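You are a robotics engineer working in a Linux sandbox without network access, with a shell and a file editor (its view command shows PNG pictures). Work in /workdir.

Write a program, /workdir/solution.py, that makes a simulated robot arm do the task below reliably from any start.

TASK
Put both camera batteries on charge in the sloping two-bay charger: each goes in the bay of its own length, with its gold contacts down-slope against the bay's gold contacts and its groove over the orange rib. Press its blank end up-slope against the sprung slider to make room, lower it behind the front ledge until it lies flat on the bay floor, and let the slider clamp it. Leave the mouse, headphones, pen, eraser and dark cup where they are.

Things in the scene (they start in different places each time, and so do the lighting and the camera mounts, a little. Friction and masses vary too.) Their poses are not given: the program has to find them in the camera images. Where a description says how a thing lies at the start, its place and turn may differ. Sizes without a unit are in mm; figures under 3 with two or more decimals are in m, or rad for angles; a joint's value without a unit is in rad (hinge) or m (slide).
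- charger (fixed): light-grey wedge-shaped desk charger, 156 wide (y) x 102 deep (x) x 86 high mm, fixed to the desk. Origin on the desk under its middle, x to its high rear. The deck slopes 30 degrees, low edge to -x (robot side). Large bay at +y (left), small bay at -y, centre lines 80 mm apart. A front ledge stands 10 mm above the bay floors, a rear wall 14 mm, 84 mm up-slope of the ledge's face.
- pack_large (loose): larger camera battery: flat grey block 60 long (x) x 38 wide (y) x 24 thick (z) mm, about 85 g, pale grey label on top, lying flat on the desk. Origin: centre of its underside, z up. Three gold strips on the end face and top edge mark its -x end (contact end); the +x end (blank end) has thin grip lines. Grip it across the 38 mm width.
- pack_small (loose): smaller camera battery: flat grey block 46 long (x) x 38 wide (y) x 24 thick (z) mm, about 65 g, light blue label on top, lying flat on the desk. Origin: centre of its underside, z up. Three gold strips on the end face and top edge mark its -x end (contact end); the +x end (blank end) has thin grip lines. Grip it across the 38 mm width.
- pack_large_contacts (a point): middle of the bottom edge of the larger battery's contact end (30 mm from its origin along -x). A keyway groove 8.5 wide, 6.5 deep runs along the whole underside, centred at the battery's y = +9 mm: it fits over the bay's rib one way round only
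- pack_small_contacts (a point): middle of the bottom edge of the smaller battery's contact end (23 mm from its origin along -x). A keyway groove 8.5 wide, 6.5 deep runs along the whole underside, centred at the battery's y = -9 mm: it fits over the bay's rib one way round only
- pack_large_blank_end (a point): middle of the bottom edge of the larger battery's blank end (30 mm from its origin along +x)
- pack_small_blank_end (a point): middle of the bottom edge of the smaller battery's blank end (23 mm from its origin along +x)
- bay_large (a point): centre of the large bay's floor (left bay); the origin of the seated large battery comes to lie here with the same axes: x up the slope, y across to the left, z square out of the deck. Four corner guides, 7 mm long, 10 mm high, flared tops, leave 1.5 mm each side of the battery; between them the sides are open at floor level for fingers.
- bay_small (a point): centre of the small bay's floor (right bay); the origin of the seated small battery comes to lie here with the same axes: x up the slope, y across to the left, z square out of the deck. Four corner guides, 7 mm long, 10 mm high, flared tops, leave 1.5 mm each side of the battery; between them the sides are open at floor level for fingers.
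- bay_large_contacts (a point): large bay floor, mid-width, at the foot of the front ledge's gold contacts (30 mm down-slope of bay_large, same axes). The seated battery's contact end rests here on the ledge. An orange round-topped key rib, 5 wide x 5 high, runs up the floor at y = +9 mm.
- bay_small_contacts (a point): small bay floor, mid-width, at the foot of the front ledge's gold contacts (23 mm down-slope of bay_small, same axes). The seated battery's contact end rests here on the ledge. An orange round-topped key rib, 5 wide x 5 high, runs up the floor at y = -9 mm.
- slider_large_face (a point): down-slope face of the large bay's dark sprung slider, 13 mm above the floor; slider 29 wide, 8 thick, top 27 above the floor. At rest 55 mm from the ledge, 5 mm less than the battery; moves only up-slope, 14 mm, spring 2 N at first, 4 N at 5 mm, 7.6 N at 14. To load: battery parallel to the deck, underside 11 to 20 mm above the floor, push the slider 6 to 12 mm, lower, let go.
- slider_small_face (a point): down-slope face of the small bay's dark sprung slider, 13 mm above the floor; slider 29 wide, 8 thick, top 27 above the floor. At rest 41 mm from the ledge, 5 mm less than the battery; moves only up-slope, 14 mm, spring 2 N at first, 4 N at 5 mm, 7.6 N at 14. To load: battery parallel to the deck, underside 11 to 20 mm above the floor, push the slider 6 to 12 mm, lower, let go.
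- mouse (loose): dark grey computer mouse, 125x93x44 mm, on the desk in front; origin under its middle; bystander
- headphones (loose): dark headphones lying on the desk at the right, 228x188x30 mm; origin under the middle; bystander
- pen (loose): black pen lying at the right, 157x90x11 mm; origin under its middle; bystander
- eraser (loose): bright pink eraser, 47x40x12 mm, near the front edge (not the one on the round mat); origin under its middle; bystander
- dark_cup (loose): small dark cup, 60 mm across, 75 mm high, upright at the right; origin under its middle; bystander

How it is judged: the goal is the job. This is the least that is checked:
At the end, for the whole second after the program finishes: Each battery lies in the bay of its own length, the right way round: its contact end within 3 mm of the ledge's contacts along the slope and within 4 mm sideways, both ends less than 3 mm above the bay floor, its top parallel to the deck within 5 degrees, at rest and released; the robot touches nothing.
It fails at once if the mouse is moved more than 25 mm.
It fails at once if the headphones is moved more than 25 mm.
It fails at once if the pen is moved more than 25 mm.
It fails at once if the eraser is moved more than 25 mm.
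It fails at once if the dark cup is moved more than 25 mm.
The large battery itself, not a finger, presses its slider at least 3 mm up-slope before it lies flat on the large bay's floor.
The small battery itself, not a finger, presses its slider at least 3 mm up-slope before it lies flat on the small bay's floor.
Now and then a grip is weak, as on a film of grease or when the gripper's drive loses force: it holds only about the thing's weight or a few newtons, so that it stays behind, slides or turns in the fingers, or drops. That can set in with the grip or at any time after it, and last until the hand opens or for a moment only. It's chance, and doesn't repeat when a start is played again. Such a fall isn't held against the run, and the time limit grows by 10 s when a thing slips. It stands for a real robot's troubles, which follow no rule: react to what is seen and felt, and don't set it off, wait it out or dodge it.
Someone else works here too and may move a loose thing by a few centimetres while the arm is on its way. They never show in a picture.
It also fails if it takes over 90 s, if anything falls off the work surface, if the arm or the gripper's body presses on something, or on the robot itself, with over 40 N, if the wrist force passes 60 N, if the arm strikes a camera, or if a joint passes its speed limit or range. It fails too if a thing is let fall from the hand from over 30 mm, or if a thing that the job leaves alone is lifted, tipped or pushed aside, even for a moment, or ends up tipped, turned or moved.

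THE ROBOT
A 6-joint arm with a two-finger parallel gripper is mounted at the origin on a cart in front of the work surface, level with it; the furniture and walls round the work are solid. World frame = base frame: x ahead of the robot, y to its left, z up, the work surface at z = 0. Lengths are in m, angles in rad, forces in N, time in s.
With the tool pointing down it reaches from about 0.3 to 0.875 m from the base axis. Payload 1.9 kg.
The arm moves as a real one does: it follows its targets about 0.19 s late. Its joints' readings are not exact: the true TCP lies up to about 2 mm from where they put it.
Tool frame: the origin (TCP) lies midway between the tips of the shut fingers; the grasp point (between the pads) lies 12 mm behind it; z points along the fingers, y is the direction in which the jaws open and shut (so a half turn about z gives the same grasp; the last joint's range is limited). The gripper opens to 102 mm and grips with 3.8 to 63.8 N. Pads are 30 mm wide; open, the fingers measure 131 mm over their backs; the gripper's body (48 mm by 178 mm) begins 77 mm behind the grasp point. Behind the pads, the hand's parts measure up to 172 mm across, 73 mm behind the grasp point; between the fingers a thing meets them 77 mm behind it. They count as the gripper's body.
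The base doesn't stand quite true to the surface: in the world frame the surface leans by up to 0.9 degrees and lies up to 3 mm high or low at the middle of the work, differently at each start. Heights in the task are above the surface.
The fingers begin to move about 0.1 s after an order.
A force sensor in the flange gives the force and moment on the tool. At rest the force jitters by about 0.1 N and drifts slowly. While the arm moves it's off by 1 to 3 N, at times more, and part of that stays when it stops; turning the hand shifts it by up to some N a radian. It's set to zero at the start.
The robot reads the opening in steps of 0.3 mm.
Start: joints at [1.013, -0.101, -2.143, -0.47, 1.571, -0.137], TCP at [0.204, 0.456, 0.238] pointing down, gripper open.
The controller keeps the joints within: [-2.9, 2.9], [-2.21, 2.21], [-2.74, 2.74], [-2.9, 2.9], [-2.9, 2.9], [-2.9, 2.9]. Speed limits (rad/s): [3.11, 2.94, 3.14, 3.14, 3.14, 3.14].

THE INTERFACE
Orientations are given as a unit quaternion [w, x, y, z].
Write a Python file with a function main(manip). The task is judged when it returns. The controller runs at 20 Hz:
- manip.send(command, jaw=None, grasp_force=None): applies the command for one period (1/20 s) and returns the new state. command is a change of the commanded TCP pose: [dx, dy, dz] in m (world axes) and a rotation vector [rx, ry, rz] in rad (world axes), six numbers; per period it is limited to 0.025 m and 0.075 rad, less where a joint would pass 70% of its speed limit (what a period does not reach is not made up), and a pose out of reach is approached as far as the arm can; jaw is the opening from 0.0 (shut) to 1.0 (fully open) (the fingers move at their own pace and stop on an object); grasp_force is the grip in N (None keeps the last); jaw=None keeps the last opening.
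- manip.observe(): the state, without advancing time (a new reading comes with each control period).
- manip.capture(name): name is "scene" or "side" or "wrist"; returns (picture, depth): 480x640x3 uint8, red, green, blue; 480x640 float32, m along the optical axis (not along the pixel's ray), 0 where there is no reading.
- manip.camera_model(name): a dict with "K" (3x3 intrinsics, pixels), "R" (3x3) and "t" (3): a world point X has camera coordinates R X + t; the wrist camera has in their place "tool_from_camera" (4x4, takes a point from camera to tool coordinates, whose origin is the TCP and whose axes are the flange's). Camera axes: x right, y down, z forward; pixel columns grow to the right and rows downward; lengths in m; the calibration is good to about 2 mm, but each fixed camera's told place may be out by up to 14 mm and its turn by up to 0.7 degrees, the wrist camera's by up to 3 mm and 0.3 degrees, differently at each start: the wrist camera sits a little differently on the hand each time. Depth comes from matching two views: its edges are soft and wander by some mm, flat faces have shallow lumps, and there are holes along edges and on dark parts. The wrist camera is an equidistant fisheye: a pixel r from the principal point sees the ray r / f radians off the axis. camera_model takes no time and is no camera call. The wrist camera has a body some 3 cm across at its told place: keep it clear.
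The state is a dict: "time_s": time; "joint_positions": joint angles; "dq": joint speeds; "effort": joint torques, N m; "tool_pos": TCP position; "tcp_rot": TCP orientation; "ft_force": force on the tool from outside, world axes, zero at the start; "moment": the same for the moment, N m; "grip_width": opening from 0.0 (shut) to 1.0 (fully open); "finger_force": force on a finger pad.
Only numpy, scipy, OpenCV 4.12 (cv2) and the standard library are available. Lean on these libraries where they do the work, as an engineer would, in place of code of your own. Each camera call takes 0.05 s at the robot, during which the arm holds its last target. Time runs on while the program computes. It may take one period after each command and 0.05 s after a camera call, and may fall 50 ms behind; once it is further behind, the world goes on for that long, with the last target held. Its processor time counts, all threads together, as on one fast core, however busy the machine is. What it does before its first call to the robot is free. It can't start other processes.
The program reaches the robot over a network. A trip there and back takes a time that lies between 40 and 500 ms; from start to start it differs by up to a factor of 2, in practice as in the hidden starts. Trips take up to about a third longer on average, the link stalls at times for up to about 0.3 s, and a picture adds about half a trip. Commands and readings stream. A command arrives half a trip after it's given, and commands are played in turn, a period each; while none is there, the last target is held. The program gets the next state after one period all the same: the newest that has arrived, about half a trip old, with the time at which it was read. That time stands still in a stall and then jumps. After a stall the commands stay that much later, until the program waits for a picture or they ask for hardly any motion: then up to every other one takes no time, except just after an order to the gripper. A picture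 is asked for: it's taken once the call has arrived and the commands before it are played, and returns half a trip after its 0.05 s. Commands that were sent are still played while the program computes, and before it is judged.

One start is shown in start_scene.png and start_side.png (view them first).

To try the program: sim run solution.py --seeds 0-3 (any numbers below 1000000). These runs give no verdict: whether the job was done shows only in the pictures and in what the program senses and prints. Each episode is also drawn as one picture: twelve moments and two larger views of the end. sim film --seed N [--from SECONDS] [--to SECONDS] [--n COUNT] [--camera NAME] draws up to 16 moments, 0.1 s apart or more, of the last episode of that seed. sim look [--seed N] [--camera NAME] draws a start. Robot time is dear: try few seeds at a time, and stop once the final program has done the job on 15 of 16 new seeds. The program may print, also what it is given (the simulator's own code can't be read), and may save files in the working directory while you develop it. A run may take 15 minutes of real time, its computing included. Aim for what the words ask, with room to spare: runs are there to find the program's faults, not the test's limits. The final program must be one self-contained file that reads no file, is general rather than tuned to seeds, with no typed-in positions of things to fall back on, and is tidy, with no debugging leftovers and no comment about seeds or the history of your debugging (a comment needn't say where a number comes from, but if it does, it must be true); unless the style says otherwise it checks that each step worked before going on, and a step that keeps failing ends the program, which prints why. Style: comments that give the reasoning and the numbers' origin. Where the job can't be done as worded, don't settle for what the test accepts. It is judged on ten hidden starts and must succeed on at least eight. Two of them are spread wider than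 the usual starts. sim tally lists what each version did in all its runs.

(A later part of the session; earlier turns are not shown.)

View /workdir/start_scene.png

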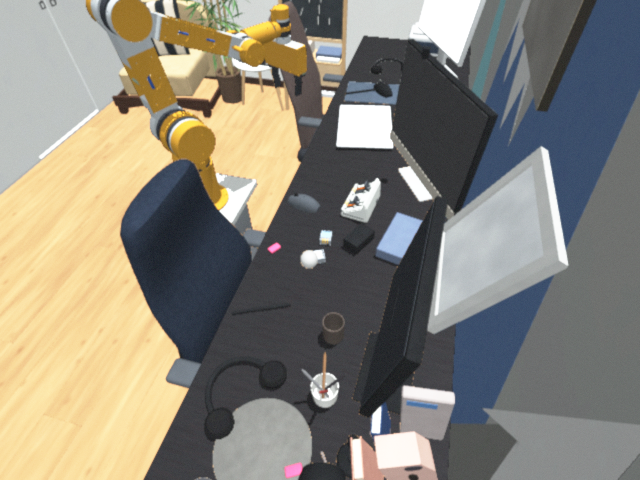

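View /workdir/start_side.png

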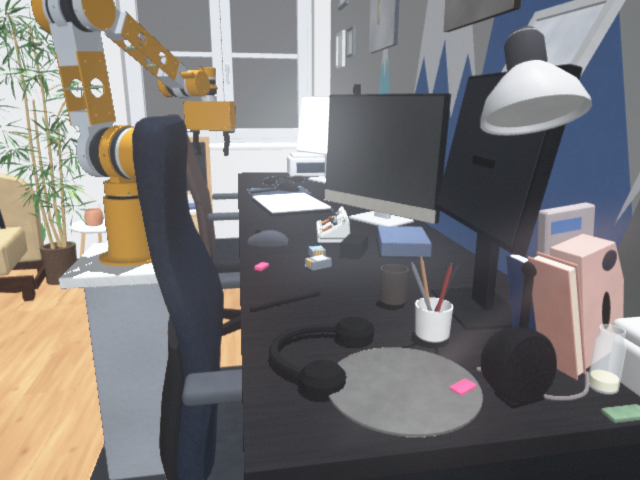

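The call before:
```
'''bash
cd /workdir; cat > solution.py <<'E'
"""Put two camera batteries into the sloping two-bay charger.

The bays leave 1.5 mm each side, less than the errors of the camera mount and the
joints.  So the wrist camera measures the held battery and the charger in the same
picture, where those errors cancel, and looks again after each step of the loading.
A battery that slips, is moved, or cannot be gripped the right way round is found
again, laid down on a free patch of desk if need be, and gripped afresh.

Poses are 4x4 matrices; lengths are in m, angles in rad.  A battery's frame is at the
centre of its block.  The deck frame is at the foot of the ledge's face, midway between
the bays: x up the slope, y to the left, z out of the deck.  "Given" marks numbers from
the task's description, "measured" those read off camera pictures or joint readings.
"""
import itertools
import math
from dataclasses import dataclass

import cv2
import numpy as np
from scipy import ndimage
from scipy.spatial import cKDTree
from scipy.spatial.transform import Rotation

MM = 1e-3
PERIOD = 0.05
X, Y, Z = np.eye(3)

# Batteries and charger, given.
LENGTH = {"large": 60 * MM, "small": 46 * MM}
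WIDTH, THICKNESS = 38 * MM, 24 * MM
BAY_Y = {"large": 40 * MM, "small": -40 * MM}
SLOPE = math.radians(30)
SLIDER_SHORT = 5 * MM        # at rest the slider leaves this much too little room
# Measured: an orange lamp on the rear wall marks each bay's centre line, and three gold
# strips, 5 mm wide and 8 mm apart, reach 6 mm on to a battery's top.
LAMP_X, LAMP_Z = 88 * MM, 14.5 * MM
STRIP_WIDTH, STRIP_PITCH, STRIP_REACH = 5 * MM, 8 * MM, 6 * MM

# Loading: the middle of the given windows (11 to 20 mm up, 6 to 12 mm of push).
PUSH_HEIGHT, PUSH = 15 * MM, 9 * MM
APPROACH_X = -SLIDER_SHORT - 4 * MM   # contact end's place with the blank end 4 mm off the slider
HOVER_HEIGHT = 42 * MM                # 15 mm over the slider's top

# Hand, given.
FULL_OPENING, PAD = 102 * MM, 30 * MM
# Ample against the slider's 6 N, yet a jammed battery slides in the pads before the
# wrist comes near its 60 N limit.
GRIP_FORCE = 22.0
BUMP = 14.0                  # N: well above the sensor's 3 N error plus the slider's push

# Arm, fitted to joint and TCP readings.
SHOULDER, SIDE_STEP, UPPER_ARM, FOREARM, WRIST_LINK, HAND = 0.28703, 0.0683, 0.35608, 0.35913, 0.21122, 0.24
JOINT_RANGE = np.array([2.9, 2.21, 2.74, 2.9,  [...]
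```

```text
1.5264227390289307 {('large', 0): (236, np.int64(35), 0), ('large', 1): (372, np.int64(0), 2), ('large', 2): (372, np.int64(0), 2), ('large', 3): (376, np.int64(0), 2), ('large', 4): (376, np.int64(0), 2), ('large', 5): (236, np.int64(0), 32), ('small', 0): (236, np.int64(18), 0), ('small', 1): (372, np.int64(0), 2), ('small', 2): (372, np.int64(0), 2), ('small', 3): (376, np.int64(0), 2), ('small', 4): (376, np.int64(0), 2), ('small', 5): (236, np.int64(0), 32)}
large [ 0.     0.    -0.006] 0.0 0.3 0.028
large [0.    0.    0.001] 0.0 0.53 0.021
large [-0.004 -0.    -0.006] 0.0 0.9 0.028
large [-0.004  0.     0.001] 0.0 1.13 0.021
large [0.004 0.    0.001] 0.0 1.13 0.021
large [-0.004  -0.     -0.0034] -10.0 1.31 0.031
large [ 0.      0.     -0.0034] -10.0 1.37 0.03
large [ 0.      0.     -0.0034] 10.0 1.37 0.03
large [0.004  0.     0.0036] 10.0 1.61 0.024
large [-0.004   0.      0.0036] -10.0 1.61 0.024
large [0.     0.     0.0036] -10.0 1.66 0.023
large [0.     0.     0.0036] 10.0 1.66 0.023
large [-0.008  0.     0.001] 0.0 1.73 0.021
large [0.008 0.    0.001] 0.0 1.73 0.021
large [-0.004  -0.     -0.0009] -20.0 1.84 0.034
large [ 0.004   0.     -0.0009] 20.0 1.84 0.034
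large [-0.004  -0.     -0.0034] 10.0 1.97 0.03
large [-0.008   0.      0.0036] -10.0 2.21 0.025
large [0.008  0.     0.0036] 10.0 2.21 0.025
large [-0.004   0.      0.0036] 10.0 2.26 0.023
large [0.004  0.     0.0036] -10.0 2.26 0.023
large [-0.008  -0.     -0.0009] -20.0 2.34 0.035
large [ 0.008   0.     -0.0009] 20.0 2.34 0.035
large [ 0.      0.     -0.0009] -20.0 2.44 0.032
large [ 0.      0.     -0.0009] 20.0 2.44 0.032
large [-0.008   0.      0.0015] -30.0 2.74 0.038
large [0.008  0.     0.0015] 30.0 2.74 0.038
large [0.008  0.     0.0036] -10.0 2.86 0.022
large [-0.008   0.      0.0036] 10.0 2.86 0.022
large [-0.004   0.      0.0015] -30.0 2.93 0.036
small [0.    0.    0.001] 0.0 0.53 0.021
small [-0.004  0.     0.001] 0.0 1.13 0.021
small [0.004 0.    0.001] 0.0 1.13 0.021
small [0.004  0.     0.0036] 10.0 1.61 0.023
small [-0.004   0.      0.0036] -10.0 1.61 0.023
small [0.     0.     0.0036] -10.0 1.66 0.022
small [0.     0.     0.0036] 10.0 1.66 0.022
small [-0.008  0.     0.001] 0.0 1.73 0.021
small [ 0.004   0.     -0.0009] 20.0 1.84 0.031
small [-0.008   0.      0.0036] -10.0 2.21 0.024
small [0.008  0.     0.0036] 10.0 2.21 0.024
small [-0.004   0.      0.0036] 10.0 2.26 0.022
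small [0.004  0.     0.0036] -10.0 2.26 0.022
small [-0.008  -0.     -0.0009] -20.0 2.34 0.033
small [-0.008   0.      0.0015] -30.0 2.74 0.035
small [0.008  0.     0.0015] 30.0 2.74 0.035
small [-0.008   0.      0.0036] 10.0 2.81 0.021
small [0.004  0.     0.0015] 30.0 2.93 0.033
cal 1.0085229 [ 0.0006 -0.0028  0.0003]
[[ 1.      0.      0.0014  0.    ]
 [ 0.      0.9999 -0.0161  0.    ]
 [-0.0014  0.0161  0.9999  0.0044]
 [ 0.      0.      0.      1.    ]]
0 [0.0209 0.075  0.1344 0.0373] (array([0.4888, 0.1681, 0.0343]), array([0.2313, 0.9727, 0.0185])) {'small': (array([0.4633, 0.0372, 0.0167]), np.float64(-104.1), np.float64(1.0)), 'large': (array([ 0.4329, -0.1184,  0.0141]), np.float64(45.7), np.float64(1.0))}
1 [0.0197 0.0429 0.0913 0.038 ] (array([0.4886, 0.1667, 0.0328]), array([0.2291, 0.9733, 0.0105])) {'small': (array([0.4631, 0.0359, 0.0158]), np.float64(-106.2), np.float64(1.0)), 'large': (array([ 0.4331, -0.1192,  0.014 ]), np.float64(47.8), np.float64(1.0))}
2 [0.0174 0.0562 0.1205 0.0387] (array([0.4889, 0.1663, 0.033 ]), array([0.2307, 0.973 , 0.0109])) {'small': (array([0.4643, 0.0349, 0.0159]), np.float64(-103.8), np.float64(1.0)), 'large': (array([ 0.434 , -0.1203,  0.0142]), np.float64(46.1), np.float64(1.0))}
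3 [0.0186 0.0567 0.1294 0.0379] (array([0.4893, 0.1672, 0.0343]), array([0.2328, 0.9724, 0.0158])) {'small': (array([0.4636, 0.0362, 0.0165]), np.float64(-104.8), np.float64(1.0)), 'large': (array([ 0.434 , -0.1193,  0.014 ]), np.float64(44.6), np.float64(1.0))}
4 [0.0205 0.046  0.1829 0.0362] (array([0.4863, 0.1686, 0.0368]), array([0.2348, 0.9718, 0.0199])) {'small': (array([0.4619, 0.0378, 0.0186]), np.float64(-103.7), np.float64(1.0)), 'large': (array([ 0.4303, -0.1179,  0.0162]), np.float64(47.3), np.float64(1.0))}
5 [0.0212 0.0484 0.1127 0.0393] None {'small': (array([0.4621, 0.0369, 0.0183]), np.float64(-103.8), np.float64(1.0)), 'large': (array([ 0.4316, -0.1189,  0.0158]), np.float64(45.8), np.float64(1.0))}
6 [0.0188 0.0367 0.1069 0.0367] None {'large': (array([ 0.4344, -0.1186,  0.0161]), np.float64(44.4), np.float64(1.0)), 'small': (array([0.4636, 0.037 , 0.0208]), np.float64(-105.3), np.float64(-0.996))}
0.09251832962036133 6343
0.15 [ 0.1563 -0.5478  0.1305] [ 0.1805 -0.1752  0.1699]
0.25 [ 0.1457 -0.5264  0.2301] [ 0.1789 -0.1978  0.2689]
0.35 [ 0.1411 -0.5088  0.331 ] [ 0.1877 -0.2276  0.3676]
0.4 [ 0.1174 -0.4861  0.3804] [ 0.1781 -0.2407  0.3897]
cal 1.0012144 [ 0.0001  0.0001 -0.0004]
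[[ 0.9999  0.0001  0.0139  0.    ]
 [ 0.      1.     -0.0038  0.    ]
 [-0.0139  0.0038  0.9999  0.0078]
 [ 0.      0.      0.      1.    ]]
0 [0.0188 0.0774 0.1595 0.0364] (array([0.4426, 0.2044, 0.0303]), array([-0.2298,  0.9732,  0.007 ])) {'small': (array([ 0.4516, -0.0931,  0.0134]), np.float64(45.4), np.float64(1.0)), 'large': (array([ 0.4123, -0.3004,  0.013 ]), np.float64(-162.2), np.float64(1.0))}
1 [0.0179 0.0527 0.0989 0.0396] (array([0.4425, 0.2034, 0.0285]), array([-0.2307,  0.973 ,  0.002 ])) {'small': (array([ 0.4524, -0.0944,  0.0131]), np.float64(45.5), np.float64(1.0))}
2 [0.0202 0.0557 0.098  0.0408] (array([0.4427, 0.203 , 0.0289]), array([-0.2316,  0.9728,  0.0029])) {'small': (array([ 0.4522, -0.0943,  0.0132]), np.float64(46.4), np.float64(1.0))}
3 [0.0199 0.0561 0.1017 0.0391] (array([0.4431, 0.2039, 0.0303]), array([-0.2316,  0.9728,  0.0057])) {'small': (array([ 0.4512, -0.0929,  0.013 ]), np.float64(50.0), np.float64(1.0))}
4 [0.0174 0.0432 0.1775 0.0343] None {'small': (array([ 0.4495, -0.0928,  0.0146]), np.float64(47.0), np.float64(1.0)), 'large': (array([ 0.4102, -0.2997,  0.0146]), np.float64(-163.2), np.float64(0.999))}
5 [0.0193 0.0614 0.1189 0.0425] None {'large': (array([ 0.6203, -0.3931,  0.0266]), np.float64(74.5), np.float64(-0.479)), 'small': (array([ 0.449 , -0.0934,  0.0143]), np.float64(49.0), np.float64(1.0))}
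6 [0.0197 0.0463 0.0838 0.0378] None {'small': (array([ 0.4519, -0.0916,  0.0147]), np.float64(48.2), np.float64(1.0))}
0.10177731513977051 5942
0.15 [ 0.157  -0.5461  0.1303] [ 0.1901 -0.1785  0.1698]
0.25 [ 0.1551 -0.5277  0.23  ] [ 0.1852 -0.2062  0.2695]
0.35 [ 0.1557 -0.5111  0.3301] [ 0.1985 -0.2195  0.3695]
0.4 [ 0.1304 -0.4965  0.3804] [ 0.1955 -0.2325  0.3949]
```

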